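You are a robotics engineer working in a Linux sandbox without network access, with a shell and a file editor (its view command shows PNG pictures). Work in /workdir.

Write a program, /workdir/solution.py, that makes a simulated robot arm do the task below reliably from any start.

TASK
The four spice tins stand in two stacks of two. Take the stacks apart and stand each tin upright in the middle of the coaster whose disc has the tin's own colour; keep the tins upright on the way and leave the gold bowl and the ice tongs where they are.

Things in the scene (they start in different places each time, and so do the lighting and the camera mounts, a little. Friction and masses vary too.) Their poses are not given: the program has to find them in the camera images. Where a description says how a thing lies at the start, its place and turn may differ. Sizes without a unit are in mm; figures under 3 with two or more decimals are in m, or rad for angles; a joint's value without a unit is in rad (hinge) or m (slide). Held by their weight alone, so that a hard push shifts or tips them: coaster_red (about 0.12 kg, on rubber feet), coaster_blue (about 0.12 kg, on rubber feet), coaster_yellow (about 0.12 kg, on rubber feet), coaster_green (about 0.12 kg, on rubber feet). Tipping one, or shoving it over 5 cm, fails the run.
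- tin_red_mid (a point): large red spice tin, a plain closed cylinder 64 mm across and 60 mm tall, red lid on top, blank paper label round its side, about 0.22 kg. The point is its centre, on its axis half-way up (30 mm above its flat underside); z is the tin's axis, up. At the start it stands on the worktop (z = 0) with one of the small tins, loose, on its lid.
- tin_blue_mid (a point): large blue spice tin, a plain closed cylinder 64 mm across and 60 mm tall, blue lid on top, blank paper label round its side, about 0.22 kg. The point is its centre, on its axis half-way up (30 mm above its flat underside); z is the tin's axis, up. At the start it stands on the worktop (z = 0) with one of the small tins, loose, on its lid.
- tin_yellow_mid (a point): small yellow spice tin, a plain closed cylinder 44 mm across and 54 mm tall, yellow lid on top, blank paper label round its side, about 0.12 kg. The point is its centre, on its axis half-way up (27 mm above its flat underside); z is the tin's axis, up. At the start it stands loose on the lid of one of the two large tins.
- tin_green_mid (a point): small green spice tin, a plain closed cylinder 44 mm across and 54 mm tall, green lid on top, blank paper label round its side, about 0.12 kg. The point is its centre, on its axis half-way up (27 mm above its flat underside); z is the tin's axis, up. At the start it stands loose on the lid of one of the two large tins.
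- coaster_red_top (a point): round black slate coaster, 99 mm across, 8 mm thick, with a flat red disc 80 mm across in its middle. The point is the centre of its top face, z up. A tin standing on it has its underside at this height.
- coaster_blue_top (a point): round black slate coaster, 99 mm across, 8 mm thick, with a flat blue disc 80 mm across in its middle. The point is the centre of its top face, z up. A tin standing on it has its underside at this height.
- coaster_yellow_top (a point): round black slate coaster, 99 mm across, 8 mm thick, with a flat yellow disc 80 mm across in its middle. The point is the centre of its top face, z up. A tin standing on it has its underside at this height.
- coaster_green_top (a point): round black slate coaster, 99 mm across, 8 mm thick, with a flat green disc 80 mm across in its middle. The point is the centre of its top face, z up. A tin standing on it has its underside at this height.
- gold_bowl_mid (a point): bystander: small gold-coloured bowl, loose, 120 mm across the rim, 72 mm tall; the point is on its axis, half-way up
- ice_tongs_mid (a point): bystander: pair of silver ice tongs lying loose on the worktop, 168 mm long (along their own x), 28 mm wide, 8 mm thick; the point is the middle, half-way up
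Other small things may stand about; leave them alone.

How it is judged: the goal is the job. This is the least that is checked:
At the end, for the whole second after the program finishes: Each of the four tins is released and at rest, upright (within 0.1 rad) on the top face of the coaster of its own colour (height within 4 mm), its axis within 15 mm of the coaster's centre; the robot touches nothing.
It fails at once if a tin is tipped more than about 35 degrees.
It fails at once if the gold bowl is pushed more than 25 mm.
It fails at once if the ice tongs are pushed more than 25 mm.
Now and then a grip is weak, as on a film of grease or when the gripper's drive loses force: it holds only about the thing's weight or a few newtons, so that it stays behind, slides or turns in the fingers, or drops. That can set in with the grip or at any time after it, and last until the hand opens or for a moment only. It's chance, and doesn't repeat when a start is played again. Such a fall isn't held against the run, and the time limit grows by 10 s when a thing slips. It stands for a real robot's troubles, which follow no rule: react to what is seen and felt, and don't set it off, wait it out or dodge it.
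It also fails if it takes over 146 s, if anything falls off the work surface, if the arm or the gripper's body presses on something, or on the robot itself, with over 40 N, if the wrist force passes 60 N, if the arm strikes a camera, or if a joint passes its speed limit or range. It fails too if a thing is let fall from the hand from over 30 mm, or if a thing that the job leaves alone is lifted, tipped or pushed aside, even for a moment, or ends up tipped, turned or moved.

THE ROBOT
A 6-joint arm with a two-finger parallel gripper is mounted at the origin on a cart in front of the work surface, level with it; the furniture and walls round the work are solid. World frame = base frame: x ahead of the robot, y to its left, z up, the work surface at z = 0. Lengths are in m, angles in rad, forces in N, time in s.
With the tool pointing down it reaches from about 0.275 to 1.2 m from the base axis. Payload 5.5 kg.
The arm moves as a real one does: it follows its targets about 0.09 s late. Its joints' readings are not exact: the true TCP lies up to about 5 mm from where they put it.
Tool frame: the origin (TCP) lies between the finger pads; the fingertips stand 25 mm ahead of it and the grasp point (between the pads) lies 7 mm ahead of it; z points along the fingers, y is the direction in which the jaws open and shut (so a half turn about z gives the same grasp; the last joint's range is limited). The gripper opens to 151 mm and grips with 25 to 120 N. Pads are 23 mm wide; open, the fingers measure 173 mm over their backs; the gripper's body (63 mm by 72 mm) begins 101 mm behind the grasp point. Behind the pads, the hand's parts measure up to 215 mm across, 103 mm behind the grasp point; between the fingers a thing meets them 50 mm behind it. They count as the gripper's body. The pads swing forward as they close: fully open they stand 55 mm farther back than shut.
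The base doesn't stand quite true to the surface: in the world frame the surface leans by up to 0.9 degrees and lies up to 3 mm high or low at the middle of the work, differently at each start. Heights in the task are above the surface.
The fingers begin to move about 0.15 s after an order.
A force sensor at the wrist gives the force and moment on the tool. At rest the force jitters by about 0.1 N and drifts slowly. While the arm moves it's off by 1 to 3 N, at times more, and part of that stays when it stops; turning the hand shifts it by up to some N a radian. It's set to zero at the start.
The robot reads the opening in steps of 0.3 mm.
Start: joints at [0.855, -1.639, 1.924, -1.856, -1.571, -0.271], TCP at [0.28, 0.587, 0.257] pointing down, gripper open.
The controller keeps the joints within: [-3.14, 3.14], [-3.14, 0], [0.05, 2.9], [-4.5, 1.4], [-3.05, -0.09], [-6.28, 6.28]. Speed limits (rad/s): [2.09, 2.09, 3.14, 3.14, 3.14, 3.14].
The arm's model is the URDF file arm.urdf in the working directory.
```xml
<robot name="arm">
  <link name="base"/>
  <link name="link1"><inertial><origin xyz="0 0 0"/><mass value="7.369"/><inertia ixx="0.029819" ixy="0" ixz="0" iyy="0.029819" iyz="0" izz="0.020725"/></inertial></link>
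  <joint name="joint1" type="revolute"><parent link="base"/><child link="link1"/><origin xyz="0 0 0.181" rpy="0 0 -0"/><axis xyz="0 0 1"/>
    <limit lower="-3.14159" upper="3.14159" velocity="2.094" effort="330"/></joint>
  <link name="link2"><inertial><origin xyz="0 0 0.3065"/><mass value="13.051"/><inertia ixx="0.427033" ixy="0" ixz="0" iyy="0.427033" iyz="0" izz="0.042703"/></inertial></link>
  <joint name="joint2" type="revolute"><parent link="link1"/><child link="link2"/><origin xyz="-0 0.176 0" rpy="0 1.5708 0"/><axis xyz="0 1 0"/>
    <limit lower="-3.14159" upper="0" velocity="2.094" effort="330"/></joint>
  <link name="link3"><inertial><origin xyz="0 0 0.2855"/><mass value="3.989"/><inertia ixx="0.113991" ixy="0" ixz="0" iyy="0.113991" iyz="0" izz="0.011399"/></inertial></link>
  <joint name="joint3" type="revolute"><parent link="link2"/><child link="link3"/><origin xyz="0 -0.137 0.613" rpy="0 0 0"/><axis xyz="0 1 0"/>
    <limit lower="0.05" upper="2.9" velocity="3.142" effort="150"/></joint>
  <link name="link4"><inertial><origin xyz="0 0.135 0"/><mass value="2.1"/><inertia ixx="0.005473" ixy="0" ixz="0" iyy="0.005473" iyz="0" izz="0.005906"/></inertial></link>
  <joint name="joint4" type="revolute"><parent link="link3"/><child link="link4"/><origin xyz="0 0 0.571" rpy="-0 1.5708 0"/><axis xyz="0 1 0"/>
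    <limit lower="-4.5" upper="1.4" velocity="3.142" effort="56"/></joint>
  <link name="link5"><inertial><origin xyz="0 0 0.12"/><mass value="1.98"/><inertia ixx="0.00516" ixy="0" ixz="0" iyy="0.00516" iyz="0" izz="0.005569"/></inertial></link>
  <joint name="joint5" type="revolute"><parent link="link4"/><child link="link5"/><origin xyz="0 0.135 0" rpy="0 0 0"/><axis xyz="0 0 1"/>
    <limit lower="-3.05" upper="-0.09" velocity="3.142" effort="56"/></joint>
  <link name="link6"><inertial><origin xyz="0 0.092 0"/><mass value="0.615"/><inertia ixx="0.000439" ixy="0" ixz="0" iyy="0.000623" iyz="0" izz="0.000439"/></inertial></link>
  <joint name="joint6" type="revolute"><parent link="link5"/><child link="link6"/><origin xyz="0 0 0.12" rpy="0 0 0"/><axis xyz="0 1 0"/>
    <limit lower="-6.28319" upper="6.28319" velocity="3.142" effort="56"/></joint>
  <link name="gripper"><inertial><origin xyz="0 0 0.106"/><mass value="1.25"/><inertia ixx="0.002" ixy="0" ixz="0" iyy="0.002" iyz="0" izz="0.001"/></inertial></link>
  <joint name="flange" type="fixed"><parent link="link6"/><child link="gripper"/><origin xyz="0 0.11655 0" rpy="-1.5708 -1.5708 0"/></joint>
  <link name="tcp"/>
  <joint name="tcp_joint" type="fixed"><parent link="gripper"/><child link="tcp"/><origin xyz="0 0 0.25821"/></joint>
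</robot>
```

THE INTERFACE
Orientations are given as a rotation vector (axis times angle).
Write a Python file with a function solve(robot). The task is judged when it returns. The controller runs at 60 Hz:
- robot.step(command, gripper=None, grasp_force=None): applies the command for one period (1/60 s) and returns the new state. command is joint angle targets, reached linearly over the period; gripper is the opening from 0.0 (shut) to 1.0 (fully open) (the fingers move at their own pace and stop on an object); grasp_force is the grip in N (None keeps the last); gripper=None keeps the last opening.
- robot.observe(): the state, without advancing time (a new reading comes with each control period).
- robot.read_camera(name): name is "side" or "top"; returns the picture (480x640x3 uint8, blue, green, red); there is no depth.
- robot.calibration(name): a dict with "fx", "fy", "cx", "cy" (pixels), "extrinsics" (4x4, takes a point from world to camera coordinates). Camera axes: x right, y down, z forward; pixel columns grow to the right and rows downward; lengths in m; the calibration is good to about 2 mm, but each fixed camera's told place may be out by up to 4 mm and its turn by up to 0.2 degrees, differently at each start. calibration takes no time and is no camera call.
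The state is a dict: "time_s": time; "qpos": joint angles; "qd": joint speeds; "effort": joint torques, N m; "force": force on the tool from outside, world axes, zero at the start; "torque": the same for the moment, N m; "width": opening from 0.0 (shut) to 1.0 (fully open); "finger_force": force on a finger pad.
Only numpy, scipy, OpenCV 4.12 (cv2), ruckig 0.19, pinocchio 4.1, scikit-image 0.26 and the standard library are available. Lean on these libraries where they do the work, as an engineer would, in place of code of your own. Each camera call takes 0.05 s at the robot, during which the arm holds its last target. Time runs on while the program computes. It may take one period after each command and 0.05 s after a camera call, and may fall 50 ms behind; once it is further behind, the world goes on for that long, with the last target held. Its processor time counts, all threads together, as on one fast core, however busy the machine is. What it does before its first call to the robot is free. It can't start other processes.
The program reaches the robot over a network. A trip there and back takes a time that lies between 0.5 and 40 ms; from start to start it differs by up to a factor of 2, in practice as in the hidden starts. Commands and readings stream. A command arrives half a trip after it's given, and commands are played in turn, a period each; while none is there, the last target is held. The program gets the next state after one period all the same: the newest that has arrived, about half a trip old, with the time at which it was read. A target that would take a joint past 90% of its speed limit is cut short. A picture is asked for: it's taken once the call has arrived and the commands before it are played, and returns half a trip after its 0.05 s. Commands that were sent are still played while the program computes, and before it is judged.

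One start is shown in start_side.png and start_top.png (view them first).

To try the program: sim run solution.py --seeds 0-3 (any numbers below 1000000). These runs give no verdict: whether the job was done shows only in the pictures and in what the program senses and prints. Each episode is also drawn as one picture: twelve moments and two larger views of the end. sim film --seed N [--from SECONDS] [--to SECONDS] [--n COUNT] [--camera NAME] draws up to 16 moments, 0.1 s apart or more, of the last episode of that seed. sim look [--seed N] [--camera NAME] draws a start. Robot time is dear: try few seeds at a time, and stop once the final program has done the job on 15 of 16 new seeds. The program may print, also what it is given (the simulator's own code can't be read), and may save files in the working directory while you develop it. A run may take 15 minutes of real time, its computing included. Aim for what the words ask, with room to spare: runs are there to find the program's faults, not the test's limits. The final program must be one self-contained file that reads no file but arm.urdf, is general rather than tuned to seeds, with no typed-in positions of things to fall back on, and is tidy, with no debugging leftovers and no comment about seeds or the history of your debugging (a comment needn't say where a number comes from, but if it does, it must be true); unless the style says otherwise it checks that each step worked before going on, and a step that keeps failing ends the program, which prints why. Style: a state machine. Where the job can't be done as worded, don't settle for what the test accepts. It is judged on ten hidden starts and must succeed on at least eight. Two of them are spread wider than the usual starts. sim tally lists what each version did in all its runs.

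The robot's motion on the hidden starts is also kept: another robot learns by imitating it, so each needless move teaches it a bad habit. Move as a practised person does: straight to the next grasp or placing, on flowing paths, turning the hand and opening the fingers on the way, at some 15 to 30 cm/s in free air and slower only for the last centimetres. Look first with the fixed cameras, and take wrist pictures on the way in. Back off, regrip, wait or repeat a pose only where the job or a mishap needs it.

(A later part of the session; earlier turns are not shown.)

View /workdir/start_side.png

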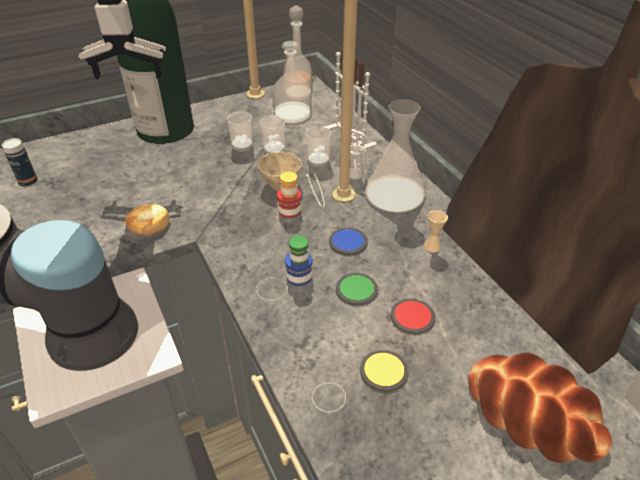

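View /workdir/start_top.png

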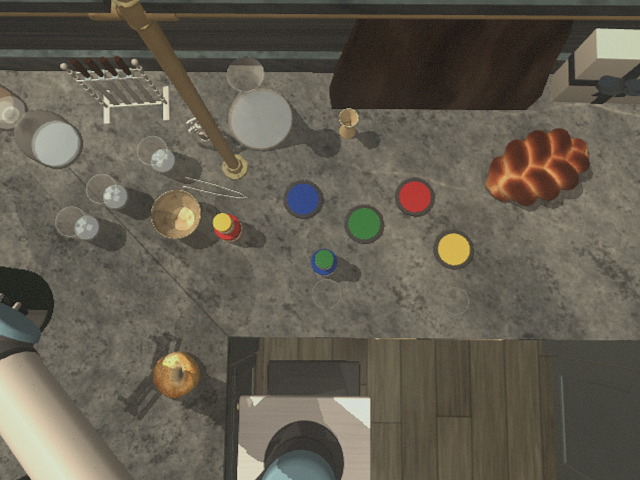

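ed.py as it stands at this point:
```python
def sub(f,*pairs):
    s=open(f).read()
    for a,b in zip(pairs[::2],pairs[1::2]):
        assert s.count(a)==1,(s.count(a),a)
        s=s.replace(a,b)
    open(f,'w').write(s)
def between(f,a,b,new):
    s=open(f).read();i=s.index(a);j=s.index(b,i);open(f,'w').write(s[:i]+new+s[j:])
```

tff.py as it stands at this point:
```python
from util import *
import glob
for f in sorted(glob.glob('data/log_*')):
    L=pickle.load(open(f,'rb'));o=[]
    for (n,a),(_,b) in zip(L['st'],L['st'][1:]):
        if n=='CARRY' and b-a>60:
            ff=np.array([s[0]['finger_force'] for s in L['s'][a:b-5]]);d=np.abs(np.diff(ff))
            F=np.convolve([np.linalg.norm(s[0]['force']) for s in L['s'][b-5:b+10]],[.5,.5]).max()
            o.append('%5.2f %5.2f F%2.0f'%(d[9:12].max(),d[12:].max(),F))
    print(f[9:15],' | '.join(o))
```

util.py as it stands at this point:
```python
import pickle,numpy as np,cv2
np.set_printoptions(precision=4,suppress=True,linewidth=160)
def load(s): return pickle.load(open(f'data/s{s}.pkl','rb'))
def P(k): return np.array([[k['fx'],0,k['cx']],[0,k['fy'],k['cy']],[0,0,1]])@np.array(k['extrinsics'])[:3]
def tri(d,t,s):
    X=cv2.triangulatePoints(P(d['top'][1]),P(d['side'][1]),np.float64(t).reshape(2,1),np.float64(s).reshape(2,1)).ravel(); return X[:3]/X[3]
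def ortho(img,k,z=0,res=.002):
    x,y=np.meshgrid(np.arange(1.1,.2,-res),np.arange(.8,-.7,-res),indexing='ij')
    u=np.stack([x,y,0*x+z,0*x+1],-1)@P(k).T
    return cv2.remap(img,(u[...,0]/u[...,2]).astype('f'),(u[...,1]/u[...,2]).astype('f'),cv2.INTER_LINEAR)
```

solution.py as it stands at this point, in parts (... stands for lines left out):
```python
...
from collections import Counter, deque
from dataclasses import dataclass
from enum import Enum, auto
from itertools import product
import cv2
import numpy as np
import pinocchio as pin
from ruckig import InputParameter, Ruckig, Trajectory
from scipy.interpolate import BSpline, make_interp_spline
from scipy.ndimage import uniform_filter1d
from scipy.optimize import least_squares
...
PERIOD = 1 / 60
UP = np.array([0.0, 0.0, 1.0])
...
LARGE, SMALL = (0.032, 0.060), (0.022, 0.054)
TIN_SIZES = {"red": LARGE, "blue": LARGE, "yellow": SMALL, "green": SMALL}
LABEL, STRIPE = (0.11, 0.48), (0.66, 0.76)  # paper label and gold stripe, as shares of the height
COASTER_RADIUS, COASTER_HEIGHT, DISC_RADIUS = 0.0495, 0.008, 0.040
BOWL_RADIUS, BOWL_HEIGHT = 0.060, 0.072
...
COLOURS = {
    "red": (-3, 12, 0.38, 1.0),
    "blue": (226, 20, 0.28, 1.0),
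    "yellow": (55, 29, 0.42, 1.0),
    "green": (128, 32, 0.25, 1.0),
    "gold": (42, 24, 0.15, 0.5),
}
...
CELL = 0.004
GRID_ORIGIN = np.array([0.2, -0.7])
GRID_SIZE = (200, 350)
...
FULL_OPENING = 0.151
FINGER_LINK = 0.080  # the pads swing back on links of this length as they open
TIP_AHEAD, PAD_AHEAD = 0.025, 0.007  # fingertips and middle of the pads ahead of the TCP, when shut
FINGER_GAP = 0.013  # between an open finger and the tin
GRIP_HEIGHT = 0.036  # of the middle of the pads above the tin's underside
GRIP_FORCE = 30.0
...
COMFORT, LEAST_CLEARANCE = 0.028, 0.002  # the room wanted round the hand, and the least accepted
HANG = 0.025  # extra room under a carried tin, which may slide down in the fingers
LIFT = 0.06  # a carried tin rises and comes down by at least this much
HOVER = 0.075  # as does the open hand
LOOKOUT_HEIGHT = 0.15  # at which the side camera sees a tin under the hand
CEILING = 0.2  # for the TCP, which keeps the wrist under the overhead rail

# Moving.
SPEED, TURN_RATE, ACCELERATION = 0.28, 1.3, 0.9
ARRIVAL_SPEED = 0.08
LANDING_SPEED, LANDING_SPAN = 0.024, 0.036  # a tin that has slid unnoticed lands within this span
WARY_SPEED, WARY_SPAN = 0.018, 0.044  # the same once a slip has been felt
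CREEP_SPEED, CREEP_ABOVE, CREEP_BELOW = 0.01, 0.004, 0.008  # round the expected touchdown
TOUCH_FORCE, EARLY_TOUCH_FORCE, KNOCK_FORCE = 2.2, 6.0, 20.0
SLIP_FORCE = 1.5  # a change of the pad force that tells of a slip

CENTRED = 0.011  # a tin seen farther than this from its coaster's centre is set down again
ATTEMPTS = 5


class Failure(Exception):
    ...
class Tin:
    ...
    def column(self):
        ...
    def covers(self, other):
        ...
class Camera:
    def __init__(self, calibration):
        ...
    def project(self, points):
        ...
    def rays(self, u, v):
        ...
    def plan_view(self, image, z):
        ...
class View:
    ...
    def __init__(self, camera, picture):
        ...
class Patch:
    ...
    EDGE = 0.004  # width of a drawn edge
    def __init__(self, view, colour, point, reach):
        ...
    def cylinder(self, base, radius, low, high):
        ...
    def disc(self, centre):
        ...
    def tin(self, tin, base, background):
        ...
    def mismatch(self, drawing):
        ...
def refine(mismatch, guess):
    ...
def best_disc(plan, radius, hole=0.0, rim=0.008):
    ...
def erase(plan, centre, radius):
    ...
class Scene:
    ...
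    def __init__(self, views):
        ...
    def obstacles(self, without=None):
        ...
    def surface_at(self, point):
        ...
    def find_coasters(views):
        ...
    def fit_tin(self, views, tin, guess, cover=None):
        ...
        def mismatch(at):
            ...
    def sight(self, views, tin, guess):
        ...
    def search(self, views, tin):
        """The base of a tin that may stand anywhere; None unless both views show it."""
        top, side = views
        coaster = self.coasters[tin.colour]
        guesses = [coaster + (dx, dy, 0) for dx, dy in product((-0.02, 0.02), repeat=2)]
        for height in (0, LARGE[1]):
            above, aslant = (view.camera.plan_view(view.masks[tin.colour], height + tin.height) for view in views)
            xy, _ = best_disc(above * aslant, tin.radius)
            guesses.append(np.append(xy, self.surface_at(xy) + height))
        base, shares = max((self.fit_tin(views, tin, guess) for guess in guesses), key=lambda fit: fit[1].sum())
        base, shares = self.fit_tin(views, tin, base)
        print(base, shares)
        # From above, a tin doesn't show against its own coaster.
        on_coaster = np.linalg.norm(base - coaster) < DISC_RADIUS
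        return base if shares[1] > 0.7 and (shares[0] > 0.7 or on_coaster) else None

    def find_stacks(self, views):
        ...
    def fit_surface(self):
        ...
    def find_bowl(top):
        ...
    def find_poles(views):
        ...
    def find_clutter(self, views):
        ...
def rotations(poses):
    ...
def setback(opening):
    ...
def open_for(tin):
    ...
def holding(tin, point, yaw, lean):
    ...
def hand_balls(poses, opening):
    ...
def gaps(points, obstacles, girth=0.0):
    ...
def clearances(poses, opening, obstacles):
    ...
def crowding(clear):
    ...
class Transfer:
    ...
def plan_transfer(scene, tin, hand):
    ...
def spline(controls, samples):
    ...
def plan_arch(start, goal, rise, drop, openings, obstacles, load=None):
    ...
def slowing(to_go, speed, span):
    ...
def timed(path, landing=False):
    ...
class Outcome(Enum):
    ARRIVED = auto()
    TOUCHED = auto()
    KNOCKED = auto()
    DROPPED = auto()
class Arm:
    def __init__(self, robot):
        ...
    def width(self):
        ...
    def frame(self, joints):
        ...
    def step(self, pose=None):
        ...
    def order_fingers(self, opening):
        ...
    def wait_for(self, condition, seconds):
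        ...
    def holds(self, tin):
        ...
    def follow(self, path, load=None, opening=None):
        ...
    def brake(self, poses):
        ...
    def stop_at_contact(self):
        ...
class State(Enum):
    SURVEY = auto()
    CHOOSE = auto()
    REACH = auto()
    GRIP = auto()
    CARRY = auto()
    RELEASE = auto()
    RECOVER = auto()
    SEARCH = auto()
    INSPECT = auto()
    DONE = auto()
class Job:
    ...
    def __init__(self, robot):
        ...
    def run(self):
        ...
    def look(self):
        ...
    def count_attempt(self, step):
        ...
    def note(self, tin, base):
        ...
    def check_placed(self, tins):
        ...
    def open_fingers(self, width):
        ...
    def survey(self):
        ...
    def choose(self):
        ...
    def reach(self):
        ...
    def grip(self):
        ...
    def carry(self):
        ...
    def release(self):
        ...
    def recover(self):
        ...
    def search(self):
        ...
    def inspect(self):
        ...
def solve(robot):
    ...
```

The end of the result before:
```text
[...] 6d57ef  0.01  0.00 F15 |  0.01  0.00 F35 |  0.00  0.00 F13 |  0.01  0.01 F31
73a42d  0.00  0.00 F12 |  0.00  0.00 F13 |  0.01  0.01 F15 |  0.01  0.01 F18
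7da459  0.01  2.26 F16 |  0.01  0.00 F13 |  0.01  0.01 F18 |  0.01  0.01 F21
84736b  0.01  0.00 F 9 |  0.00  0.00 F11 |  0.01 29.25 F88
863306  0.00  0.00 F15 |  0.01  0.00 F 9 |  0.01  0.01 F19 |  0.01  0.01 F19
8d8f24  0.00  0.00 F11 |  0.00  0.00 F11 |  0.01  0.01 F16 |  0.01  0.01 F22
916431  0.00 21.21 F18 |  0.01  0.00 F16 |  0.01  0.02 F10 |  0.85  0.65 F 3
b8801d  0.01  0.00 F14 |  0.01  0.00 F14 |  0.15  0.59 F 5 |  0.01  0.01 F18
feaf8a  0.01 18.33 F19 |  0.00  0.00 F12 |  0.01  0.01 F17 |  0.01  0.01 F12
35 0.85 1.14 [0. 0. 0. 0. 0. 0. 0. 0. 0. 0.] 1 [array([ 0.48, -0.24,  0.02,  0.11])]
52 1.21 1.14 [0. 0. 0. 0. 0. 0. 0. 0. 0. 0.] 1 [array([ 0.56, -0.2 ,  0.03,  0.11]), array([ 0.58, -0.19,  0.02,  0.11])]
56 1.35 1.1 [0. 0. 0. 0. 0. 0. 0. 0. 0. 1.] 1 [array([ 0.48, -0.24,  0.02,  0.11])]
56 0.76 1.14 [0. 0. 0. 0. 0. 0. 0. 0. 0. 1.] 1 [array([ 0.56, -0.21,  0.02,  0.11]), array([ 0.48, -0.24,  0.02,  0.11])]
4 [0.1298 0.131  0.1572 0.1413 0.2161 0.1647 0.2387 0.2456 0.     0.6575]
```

```bash
cd /workdir; python3 - <<'E'
from ed import *
sub('solution.py',"SLIP_FORCE = 1.5","SLIP_FORCE = 0.12","0.024, 0.036","0.026, 0.034","        print(base, shares)\n","","tick > 12","tick > 10")
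E
cat solution.py devtail.py > dev.py; sim run dev.py --seeds 15,100-106 | cut -c1-170; python3 tff.py
```

```text
seed 15: ran (32.71 s, 0.12 s of it while the program computed)
  peaks (forces smoothed over 0.04 s; joint_speed as a share of its limit): {'wrist_N': 13.11, 'joint_speed': 0.31}
  printed:
     grip 3.4 yellow [0.478 0.163 0.105 1.126 0.   ] w 42.6 ff 28 F 9
     carry 7.3 RELEASE [ 0.42  -0.224  0.049  1.126  0.   ] slope -4.3 dz 0.3 F 6 minff 30
    The yellow tin stands 6.1 mm from its coaster's centre.
     grip 10.6 blue [0.482 0.163 0.041 0.707 0.   ] w 62.9 ff 28 F 21
     carry 14.2 RELEASE [ 0.65  -0.124  0.048  0.707  0.   ] slope -3.2 dz 1.6 F 17 minff 29
    The blue tin stands 7.2 mm from its coaster's centre.
     grip 16.9 green [0.705 0.076 0.104 0.288 0.   ] w 42.6 ff 28 F 9
     carry 21.0 RELEASE [ 0.56  -0.285  0.048  0.288  0.   ] slope -4.1 dz -0.1 F 6 minff 30
    The green tin stands 6.7 mm from its coaster's centre.
     grip 24.5 red [ 0.708  0.076  0.04  -0.41   0.   ] w 62.6 ff 30 F 12
     carry 30.0 RELEASE [ 0.426 -0.365  0.046 -0.41   0.   ] slope -5.0 dz 2.6 F 10 minff 14
    The red tin stands 5.7 mm from its coaster's centre.
    The blue tin stands 7.3 mm from its coaster's centre.
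    The yellow tin stands 5.8 mm from its coaster's centre.
    The green tin stands 6.7 mm from its coaster's centre.
    Done: all four tins stand on their coasters.
     log 62acb2
seed 100: ran (31.65 s, 0.12 s of it while the program computed)
  peaks (forces smoothed over 0.04 s; joint_speed as a share of its limit): {'wrist_N': 14.82, 'joint_speed': 0.34}
  printed:
     grip 3.2 yellow [0.497 0.246 0.099 1.126 0.   ] w 42.4 ff 30 F 6
     carry 8.4 RELEASE [ 0.431 -0.441  0.048  1.126  0.   ] slope 3.2 dz -1.5 F 7 minff 30
    The yellow tin stands 4.3 mm from its coaster's centre.
     grip 12.0 green [0.499 0.025 0.099 1.126 0.   ] w 42.6 ff 26 F 6
     carry 15.1 RELEASE [ 0.651 -0.027  0.047  1.126  0.   ] slope -1.7 dz 0.9 F 7 minff 30
    The green tin stands 2.6 mm from its coaster's centre.
     grip 17.7 blue [0.498 0.024 0.036 1.126 0.   ] w 62.3 ff 29 F 19
     carry 21.0 RELEASE [ 0.554 -0.198  0.045  1.126  0.   ] slope 0.1 dz 0.8 F 18 minff 28
    The blue tin stands 4.0 mm from its coaster's centre.
     grip 24.6 red [0.494 0.248 0.035 1.405 0.   ] w 62.1 ff 29 F 16
     carry 28.9 RELEASE [ 0.436 -0.257  0.045  1.405  0.   ] slope 2.5 dz -0.4 F 15 minff 29
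    The red tin stands 4.0 mm from its coaster's centre.
    The blue tin stands 3.8 mm from its coaster's centre.
    The yellow tin stands 4.3 mm from its coaster's centre.
    The green tin stands 2.5 mm from its coaster's centre.
    Done: all four tins stand on their coasters.
     log da75b8
seed 101: ran (29.94 s, 0.14 s of it while the program computed)
  peaks (forces smoothed over 0.04 s; joint_speed as a share of its limit): {'wrist_N': 16.87, 'joint_speed': 0.33}
  printed:
     grip 3.6 yellow [0.499 0.133 0.1   1.126 0.   ] w 42.6 ff 26 F 8
     carry 7.5 RELEASE [ 0.395 -0.305  0.05   1.126  0.   ] slope -0.8 dz 2.4 F 8 minff 30
    The yellow tin stands 5.1 mm from its coaster's centre.
     grip 11.0 blue [0.503 0.133 0.037 1.126 0.   ] w 62.6 ff 28 F 19
     carry 14.2 RELEASE [ 0.416 -0.072  0.046  1.126  0.   ] slope -1.1 dz 2.1 F 17 minff 29
    The blue tin stands 4.7 mm from its coaster's centre.
     grip 17.3 green [0.665 0.115 0.104 1.126 0.   ] w 42.6 ff 25 F 6
     carry 20.9 RELEASE [ 0.515 -0.217  0.052  1.126  0.   ] slope -2.0 dz 2.1 F 9 minff 30
    The green tin stands 5.1 mm from its coaster's centre.
     grip 24.2 red [0.666 0.118 0.04  1.126 0.   ] w 62.6 ff 29 F 16
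     carry 27.2 RELEASE [0.54  0.    0.048 1.126 0.   ] slope -2.1 dz 1.8 F 14 minff 30
    The red tin stands 4.3 mm from its coaster's centre.
    The blue tin stands 4.7 mm from its coaster's centre.
    The yellow tin stands 5.1 mm from its coaster's centre.
    The green tin stands 5.0 mm from its coaster's centre.
    Done: all four tins stand on their coasters.
     log 527541
seed 102: ran (31.17 s, 0.14 s of it while the program computed)
  peaks (forces smoothed over 0.04 s; joint_speed as a share of its limit): {'wrist_N': 18.09, 'joint_speed': 0.36}
  printed:
     grip 3.7 yellow [0.435 0.061 0.101 1.126 0.   ] w 42.9 ff 29 F 14
     carry 8.0 RELEASE [ 0.546 -0.089  0.049  1.126  0.   ] slope -0.8 dz 0.0 F 6 minff 24
    The yellow tin stands 1.5 mm from its coaster's centre.
     grip 10.5 green [ 0.633 -0.005  0.1    1.126  0.   ] w 42.6 ff 26 F 6
     carry 13.9 RELEASE [ 0.657 -0.174  0.047  1.126  0.   ] slope -0.4 dz -0.6 F 9 minff 30
    The green tin stands 1.7 mm from its coaster's centre.
     grip 16.5 red [ 0.631 -0.007  0.037  1.126  0.   ] w 62.3 ff 30 F 14
     carry 20.6 RELEASE [ 0.501 -0.262  0.043  1.126  0.   ] slope 0.3 dz -1.9 F 17 minff 30
    The red tin stands 3.3 mm from its coaster's centre.
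     grip 23.8 blue [0.433 0.063 0.038 1.126 0.   ] w 62.9 ff 28 F 20
     carry 28.4 RELEASE [ 0.508 -0.427  0.042  1.126  0.   ] slope -1.0 dz -2.2 F 18 minff 29
    The red tin stands 3.1 mm from its coaster's centre.
    The blue tin stands 4.0 mm from its coaster's centre.
    The yellow tin stands 1.9 mm from its coaster's centre.
    Done: all four tins stand on their coasters.
     log a97d14
seed 103: ran (29.44 s, 0.15 s of it while the program computed)
  peaks (forces smoothed over 0.04 s; joint_speed as a share of its limit): {'wrist_N': 27.26, 'joint_speed': 0.3}
  printed:
     grip 3.1 green [0.485 0.269 0.105 1.126 0.   ] w 42.6 ff 28 F 9
     carry 6.8 RELEASE [ 0.532 -0.163  0.054  1.126  0.   ] slope -4.0 dz 4.3 F 6 minff 30
    The green tin stands 8.8 mm from its coaster's centre.
     grip 9.4 yellow [0.56  0.006 0.103 1.126 0.   ] w 42.6 ff 30 F 4
     carry 12.8 RELEASE [ 0.403 -0.265  0.05   1.126  0.   ] slope -3.6 dz 2.7 F 7 minff 30
    The yellow tin stands 6.9 mm from its coaster's centre.
     grip 15.9 red [0.561 0.006 0.04  1.126 0.   ] w 62.6 ff 25 F 24
     carry 18.9 RELEASE [0.683 0.064 0.049 1.126 0.   ] slope 1.3 dz 0.7 F 12 minff 30
    The red tin stands 9.5 mm from its coaster's centre.
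     grip 22.0 blue [0.49  0.273 0.042 1.684 0.   ] w 62.9 ff 27 F 24
     carry 26.7 RELEASE [ 0.449 -0.393  0.05   1.684  0.   ] slope -6.9 dz 6.8 F 27 minff 29
    The red tin stands 8.2 mm from its coaster's centre.
    The blue tin stands 4.3 mm from its coaster's centre.
    The yellow tin stands 6.6 mm from its coaster's centre.
    The green tin stands 6.6 mm from its coaster's centre.
    Done: all four tins stand on their coasters.
     log 44f4fd
seed 104: ran (31.51 s, 0.12 s of it while the program computed)
  peaks (forces smoothed over 0.04 s; joint_speed as a share of its limit): {'wrist_N': 19.67, 'joint_speed': 0.31}
  printed:
     grip 2.9 yellow [0.537 0.357 0.106 1.126 0.   ] w 42.9 ff 29 F 10
     carry 7.3 RELEASE [ 0.663 -0.126  0.05   1.126  0.   ] slope -6.1 dz 2.1 F 7 minff 30
    The yellow tin stands 8.3 mm from its coaster's centre.
     grip 10.1 green [0.47  0.026 0.104 1.126 0.   ] w 42.6 ff 30 F 6
     carry 13.8 RELEASE [ 0.558 -0.315  0.049  1.126  0.   ] slope -4.3 dz 1.6 F 6 minff 30
    The green tin stands 6.8 mm from its coaster's centre.
     grip 17.0 blue [0.47  0.029 0.041 1.126 0.   ] w 62.6 ff 26 F 23
     carry 20.4 RELEASE [ 0.405 -0.222  0.048  1.126  0.   ] slope -1.3 dz 0.9 F 18 minff 29
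    The blue tin stands 8.0 mm from its coaster's centre.
     grip 24.5 red [0.539 0.356 0.042 1.266 0.   ] w 62.6 ff 24 F 22
     carry 28.8 RELEASE [0.705 0.001 0.048 1.266 0.   ] slope -5.6 dz 2.9 F 12 minff 30
    The red tin stands 9.1 mm from its coaster's centre.
    The blue tin stands 8.0 mm from its coaster's centre.
    The yellow tin stands 8.2 mm from its coaster's centre.
    The green tin stands 6.8 mm from its coaster's centre.
    Done: all four tins stand on their coasters.
     log dac0d9
seed 105: ran (30.09 s, 0.14 s of it while the program computed)
  peaks (forces smoothed over 0.04 s; joint_speed as a share of its limit): {'wrist_N': 15.17, 'joint_speed': 0.29}
  printed:
     grip 3.9 yellow [0.643 0.098 0.1   1.405 0.   ] w 42.4 ff 29 F 11
     carry 8.3 RELEASE [ 0.556 -0.434  0.05   1.405  0.   ] slope 0.6 dz 1.3 F 9 minff 30
    The yellow tin stands 3.1 mm from its coaster's centre.
     grip 11.7 green [ 0.433 -0.045  0.102  1.405  0.   ] w 42.6 ff 30 F 6
     carry 15.1 RELEASE [ 0.673 -0.153  0.049  1.405  0.   ] slope -2.3 dz 1.3 F 7 minff 30
    The green tin stands 0.5 mm from its coaster's centre.
     grip 17.9 blue [0.641 0.099 0.036 1.545 0.   ] w 61.8 ff 31 F 11
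     carry 21.6 RELEASE [ 0.558 -0.247  0.046  1.545  0.   ] slope 0.7 dz 1.1 F 11 minff 30
    The blue tin stands 2.8 mm from its coaster's centre.
     grip 24.4 red [ 0.432 -0.044  0.038  1.545  0.   ] w 62.1 ff 29 F 16
     carry 27.4 RELEASE [ 0.451 -0.171  0.047  1.545  0.   ] slope -0.2 dz 1.0 F 15 minff 30
    The red tin stands 2.6 mm from its coaster's centre.
    The blue tin stands 2.8 mm from its coaster's centre.
    The yellow tin stands 3.1 mm from its coaster's centre.
    The green tin stands 0.5 mm from its coaster's centre.
    Done: all four tins stand on their coasters.
     log 39d462
seed 106: ran (28.86 s, 0.12 s of it while the program computed)
  peaks (forces smoothed over 0.04 s; joint_speed as a share of its limit): {'wrist_N': 22.71, 'joint_speed': 0.31}
  printed:
     grip 3.5 yellow [0.425 0.122 0.102 1.126 0.   ] w 42.6 ff 26 F 8
     carry 7.3 RELEASE [0.708 0.038 0.052 1.126 0.   ] slope 2.4 dz 0.1 F 7 minff 30
    The yellow tin stands 4.2 mm from its coaster's centre.
     grip 9.8 green [0.585 0.028 0.103 1.126 0.   ] w 42.9 ff 29 F 8
     carry 13.6 RELEASE [ 0.444 -0.287  0.047  1.126  0.   ] slope -4.2 dz 0.6 F 7 minff 30
    The green tin stands 5.3 mm from its coaster's centre.
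     grip 16.8 red [0.588 0.03  0.039 1.126 0.   ] w 62.6 ff 29 F 18
     carry 20.0 RELEASE [ 0.558 -0.194  0.046  1.126  0.   ] slope -2.2 dz 1.0 F 16 minff 29
    The red tin stands 6.0 mm from its coaster's centre.
     grip 23.3 blue [0.428 0.122 0.038 1.126 0.   ] w 62.9 ff 28 F 22
     carry 26.2 RELEASE [ 0.447 -0.047  0.05   1.126  0.   ] slope -1.2 dz 5.2 F 20 minff 28
    The red tin stands 6.2 mm from its coaster's centre.
    The blue tin stands 5.4 mm from its coaster's centre.
    The yellow tin stands 4.2 mm from its coaster's centre.
    The green tin stands 5.3 mm from its coaster's centre.
    Done: all four tins stand on their coasters.
     log b97a61
seed 15 drawn, picture: /workdir/pics/film_31_15.png
seed 100 drawn, picture: /workdir/pics/film_31_100.png
seed 101 drawn, picture: /workdir/pics/film_31_101.png
seed 102 drawn, picture: /workdir/pics/film_31_102.png
seed 103 drawn, picture: /workdir/pics/film_31_103.png
seed 104 drawn, picture: /workdir/pics/film_31_104.png
seed 105 drawn, picture: /workdir/pics/film_31_105.png
seed 106 drawn, picture: /workdir/pics/film_31_106.png
8 run
25d9ae  0.01  0.00 F16 |  0.42 17.65 F 9 |  0.01  0.00 F18 |  0.01  0.01 F17
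32932d  0.01  0.00 F12 |  0.01  0.01 F34 |  0.00  0.00 F12 |  0.01 23.87 F62
39d462  0.00  0.00 F12 |  0.00  0.00 F10 |  0.02  0.00 F16 |  0.01  0.01 F20
44f4fd  0.00  0.00 F10 |  0.00  0.00 F12 |  0.01  0.00 F17 |  0.01  0.01 F36
527541  0.00  0.00 F13 |  0.01  0.01 F23 |  0.00  0.00 F14 |  0.01  0.01 F21
563d16  0.00  0.00 F13 |  0.59  0.33 F70
62acb2  0.00  0.00 F11 |  0.02  0.01 F 5 |  0.00  0.00 F10 |  0.08 22.58 F16
6d57ef  0.01  0.00 F15 |  0.01  0.00 F35 |  0.00  0.00 F13 |  0.01  0.01 F31
73a42d  0.00  0.00 F12 |  0.00  0.00 F13 |  0.01  0.01 F15 |  0.01  0.01 F18
7da459  0.01  2.26 F16 |  0.01  0.00 F13 |  0.01  0.01 F18 |  0.01  0.01 F21
84736b  0.01  0.00 F 9 |  0.00  0.00 F11 |  0.01 29.25 F88
863306  0.00  0.00 F15 |  0.01  0.00 F 9 |  0.01  0.01 F19 |  0.01  0.01 F19
8d8f24  0.00  0.00 F11 |  0.00  0.00 F11 |  0.01  0.01 F16 |  0.01  0.01 F22
916431  0.00 21.21 F18 |  0.01  0.00 F16 |  0.01  0.02 F10 |  0.85  0.65 F 3
a97d14  0.02  2.40 F 2 |  0.01  0.00 F13 |  0.01  0.01 F24 |  0.01  0.01 F18
b8801d  0.01  0.00 F14 |  0.01  0.00 F14 |  0.15  0.59 F 5 |  0.01  0.01 F18
b97a61  0.00  0.00 F11 |  0.01  0.00 F11 |  0.01  0.01 F19 |  0.01  5.26 F30
da75b8  0.01  0.00 F 9 |  0.00  0.00 F10 |  0.01  0.01 F16 |  0.01  0.00 F20
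dac0d9  0.00  0.00 F11 |  0.01  0.00 F10 |  0.01  0.01 F25 |  0.01  0.01 F17
feaf8a  0.01 18.33 F19 |  0.00  0.00 F12 |  0.01  0.01 F17 |  0.01  0.01 F12
```

```bash
cd /workdir; cat > tfeel.py <<'E'
from util import *
from solution import *
import glob
A=[]
for f in sorted(glob.glob('data/log_*')):
    L=pickle.load(open(f,'rb'));o=[];C={c:Camera(k) for c,k in L['cal'].items()}
    V=[View(C[n],im) for n,im in L['im']];sc=Scene(V[:2])
    for (n,a),(_,b) in zip(L['st'],L['st'][1:]):
        if n!='GRIP':continue
        p=L['s'][a][1];t=min(sc.tins,key=lambda t:np.linalg.norm(t.base+UP*.036-p[:3]));R=rotations(p);jaw=R[:,1]
        w=np.array([s[0]['width']*.151 for s in L['s'][a:b]]);F=np.array([s[0]['force'] for s in L['s'][a:b]])@jaw
        F-=np.median(F[1:4]);k=np.flatnonzero(np.abs(F[1:])>.6)+1
        e=np.sign(F[k[0]])*max(w[k[0]]/2-t.radius+.0007,0) if len(k) else 0
        seen=[x for x in (sc.sight(V[i:i+2],t,sc.coasters[t.colour]) for i in range(2,len(V),2)) if x is not None]
        if not seen:continue
        d=(seen[0]-sc.coasters[t.colour])@R*1e3;A.append([e*1e3,d[1],d[0]])
        o.append('%s e%5.1f y%5.1f x%5.1f F%4.1f n%.1f'%(t.colour[0],*A[-1],F[k[0]] if len(k) else 0,np.abs(F[1:k[0] if len(k) else None]).max(initial=0)))
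    print(f[9:15],' | '.join(o))
A=np.array(A);print(np.sqrt((A**2).mean(0)),np.sqrt(((A[:,0]+A[:,1])**2).mean()),np.abs(A[:,0]+A[:,1]).max())
E
python3 tfeel.py
```

```text
25d9ae g e  2.5 y -0.7 x  1.8 F 1.1 n0.4 | y e  1.2 y -0.4 x -0.5 F 2.3 n0.1 | r e  1.9 y  0.4 x  2.3 F 1.8 n0.1 | b e  1.9 y -2.1 x  2.5 F 1.8 n0.2
32932d y e  1.2 y -0.2 x  3.3 F 3.9 n0.1 | b e  1.9 y -0.3 x  3.4 F 4.2 n0.1 | g e  1.2 y  0.7 x  2.8 F 3.3 n0.1 | r e -0.0 y  3.2 x  2.9 F-5.9 n0.2
39d462 y e -0.5 y  1.1 x  2.9 F-1.2 n0.2 | g e  0.5 y  0.5 x -0.2 F 2.4 n0.1 | b e -1.2 y  1.8 x  2.1 F-6.0 n0.2 | r e -0.0 y  1.4 x  2.2 F-2.7 n0.1
44f4fd g e  7.9 y -5.4 x  7.0 F 3.8 n0.2 | y e  8.5 y -4.9 x  4.8 F 3.7 n0.1 | r e  7.9 y -9.4 x  1.8 F 1.7 n0.2 | b e  3.9 y  1.1 x  4.2 F 2.4 n0.1
527541 y e  2.5 y -0.6 x  5.1 F 3.5 n0.5 | b e  1.9 y -2.6 x  3.9 F 2.5 n0.4 | g e  2.5 y -1.1 x  4.9 F 2.5 n0.1 | r e  1.9 y -3.2 x  2.9 F 2.5 n0.4
563d16 y e  5.2 y -2.9 x  5.3 F 1.3 n0.1
62acb2 y e  5.2 y -3.0 x  5.4 F 2.1 n0.2 | b e  5.2 y -6.9 x  2.2 F 6.3 n0.1 | g e  2.5 y -5.9 x  3.3 F 1.4 n0.2 | r e  0.5 y -5.6 x  1.4 F 2.4 n0.2
6d57ef y e  1.2 y -0.2 x  3.2 F 3.8 n0.2 | b e  1.9 y -0.3 x  3.9 F 4.5 n0.1 | b e  1.2 y -0.3 x  3.9 F 5.7 n0.2 | g e  1.2 y  0.7 x  2.8 F 3.1 n0.2 | r e -0.0 y  2.9 x  1.4 F-5.2 n0.1
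73a42d g e  2.5 y -2.2 x  4.1 F 3.6 n0.2 | y e  2.5 y  0.1 x  3.9 F 3.1 n0.1 | b e  3.9 y -4.3 x  4.4 F 3.1 n0.1 | r e  3.9 y -5.4 x  2.6 F 7.2 n0.1
7da459 g e  5.2 y -4.6 x  1.3 F 3.1 n0.3 | y e  3.9 y -3.3 x  3.2 F 2.4 n0.2 | b e  5.2 y -4.8 x  3.2 F 2.8 n0.2 | r e  5.2 y -4.3 x  5.1 F 5.6 n0.2
84736b y e  2.5 y -0.7 x  1.9 F 3.7 n0.1 | g e  2.5 y -1.5 x  0.5 F 1.9 n0.1
863306 y e  2.5 y -0.3 x  3.2 F 1.3 n0.2 | g e  2.5 y  0.4 x  2.5 F 1.5 n0.1 | b e  2.5 y -0.9 x  3.3 F 2.0 n0.2 | r e  3.9 y -4.5 x  2.3 F 7.0 n0.1
8d8f24 y e  2.5 y -0.8 x  2.0 F 3.4 n0.1 | g e  2.5 y -1.5 x  0.6 F 2.2 n0.2 | r e  2.5 y -1.5 x  2.2 F 4.3 n0.1 | b e  2.5 y -1.8 x  2.0 F 2.6 n0.1
916431 g e  0.0 y -0.9 x  3.4 F 0.0 n0.5 | r e  1.2 y  0.0 x  4.2 F 1.6 n0.2 | y e  1.2 y -0.7 x  4.0 F 2.4 n0.2 | b e  1.2 y -2.0 x -0.5 F 5.8 n0.1
a97d14 y e  0.1 y -1.2 x  0.9 F 1.2 n0.3 | g e  1.2 y -1.0 x  1.4 F 3.2 n0.2 | r e  0.5 y -0.4 x  3.2 F 5.9 n0.2 | b e  1.2 y -0.6 x  4.0 F 1.2 n0.1
b8801d g e  1.2 y -1.0 x  3.6 F 1.5 n0.2 | y e  1.2 y -0.9 x  1.8 F 3.5 n0.1 | r e  1.2 y -2.2 x  2.9 F 2.3 n0.1 | b e -0.0 y -0.9 x  4.2 F-5.9 n0.2
b97a61 y e  3.9 y -4.1 x  0.8 F 1.1 n0.1 | g e  5.2 y -1.8 x  4.9 F 1.5 n0.1 | r e  4.5 y -3.9 x  4.6 F 1.3 n0.2 | b e  3.9 y -4.9 x  2.2 F 6.7 n0.2
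da75b8 y e  3.2 y -0.1 x  4.3 F 3.2 n0.1 | g e  2.5 y -2.2 x  1.4 F 1.6 n0.1 | b e  3.2 y -2.8 x  2.7 F 6.2 n0.2 | r e  3.9 y -2.4 x  3.2 F 8.6 n0.1
dac0d9 y e  6.5 y -5.6 x  6.1 F 3.7 n0.2 | g e  7.2 y -5.2 x  4.3 F 1.3 n0.1 | b e  6.5 y -6.8 x  4.2 F 2.8 n0.1 | r e  6.5 y -7.5 x  5.1 F 2.8 n0.1
feaf8a g e  0.5 y -0.6 x  4.4 F 4.4 n0.2 | y e  1.2 y  0.1 x  0.9 F 1.6 n0.2 | r e  0.5 y  0.1 x  3.6 F 3.0 n0.1 | b e  0.5 y -2.6 x  1.7 F 4.6 n0.3
[3.3913 3.1266 3.3669] 1.7523141781297902 5.0417152841387125
```

```bash
cd /workdir; cat > tbias.py <<'E'
from util import *
from solution import *
import glob
g=np.arange(-.06,.06,.0005);X,Y=np.meshgrid(g,-g)
acc={(c,k):[] for c in TIN_SIZES for k in range(5)}
def warp(cam,im,p):
    n=p-[.07,-.93,0];n[2]=0;n/=np.linalg.norm(n);r=np.cross(n,UP)
    u=cam.project(p+X[...,None]*r+Y[...,None]*n).astype('f');return cv2.remap(im,u[...,0],u[...,1],cv2.INTER_CUBIC)
for f in sorted(glob.glob('data/log_*')):
    L=pickle.load(open(f,'rb'));C={c:Camera(k) for c,k in L['cal'].items()}
    V=[View(C[n],im) for n,im in L['im']];sc=Scene(V[:2]);I=[i for n,i in L['im']]
    if len(V)<10:continue
    for t in sc.tins:
        c=sc.coasters[t.colour];b=sc.sight(V[6:8],t,c)
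        if b is None:continue
        for k,(i,p) in enumerate([(6,c+UP*t.height),(7,b+UP*t.height),(0,c),(1,c),(0,t.base+UP*t.height)]): acc[t.colour,k].append(warp(V[i].camera,I[i],p))
R=[]
for c in TIN_SIZES:
    L=[]
    for k in range(5):
        a=np.median(acc[c,k],0).astype('uint8');r=(.04 if k in(2,3) else TIN_SIZES[c][0])/.0005
        for t in np.arange(0,6.28,.15):cv2.circle(a,(round(120+r*np.cos(t)),round(120+r*np.sin(t))),0,(255,255,255),-1)
        L.append(a)
    R.append(np.hstack(L))
cv2.imwrite('a.png',cv2.resize(np.vstack(R),None,fx=1.5,fy=1.5))
E
python3 tbias.py
```

View /workdir/a.png

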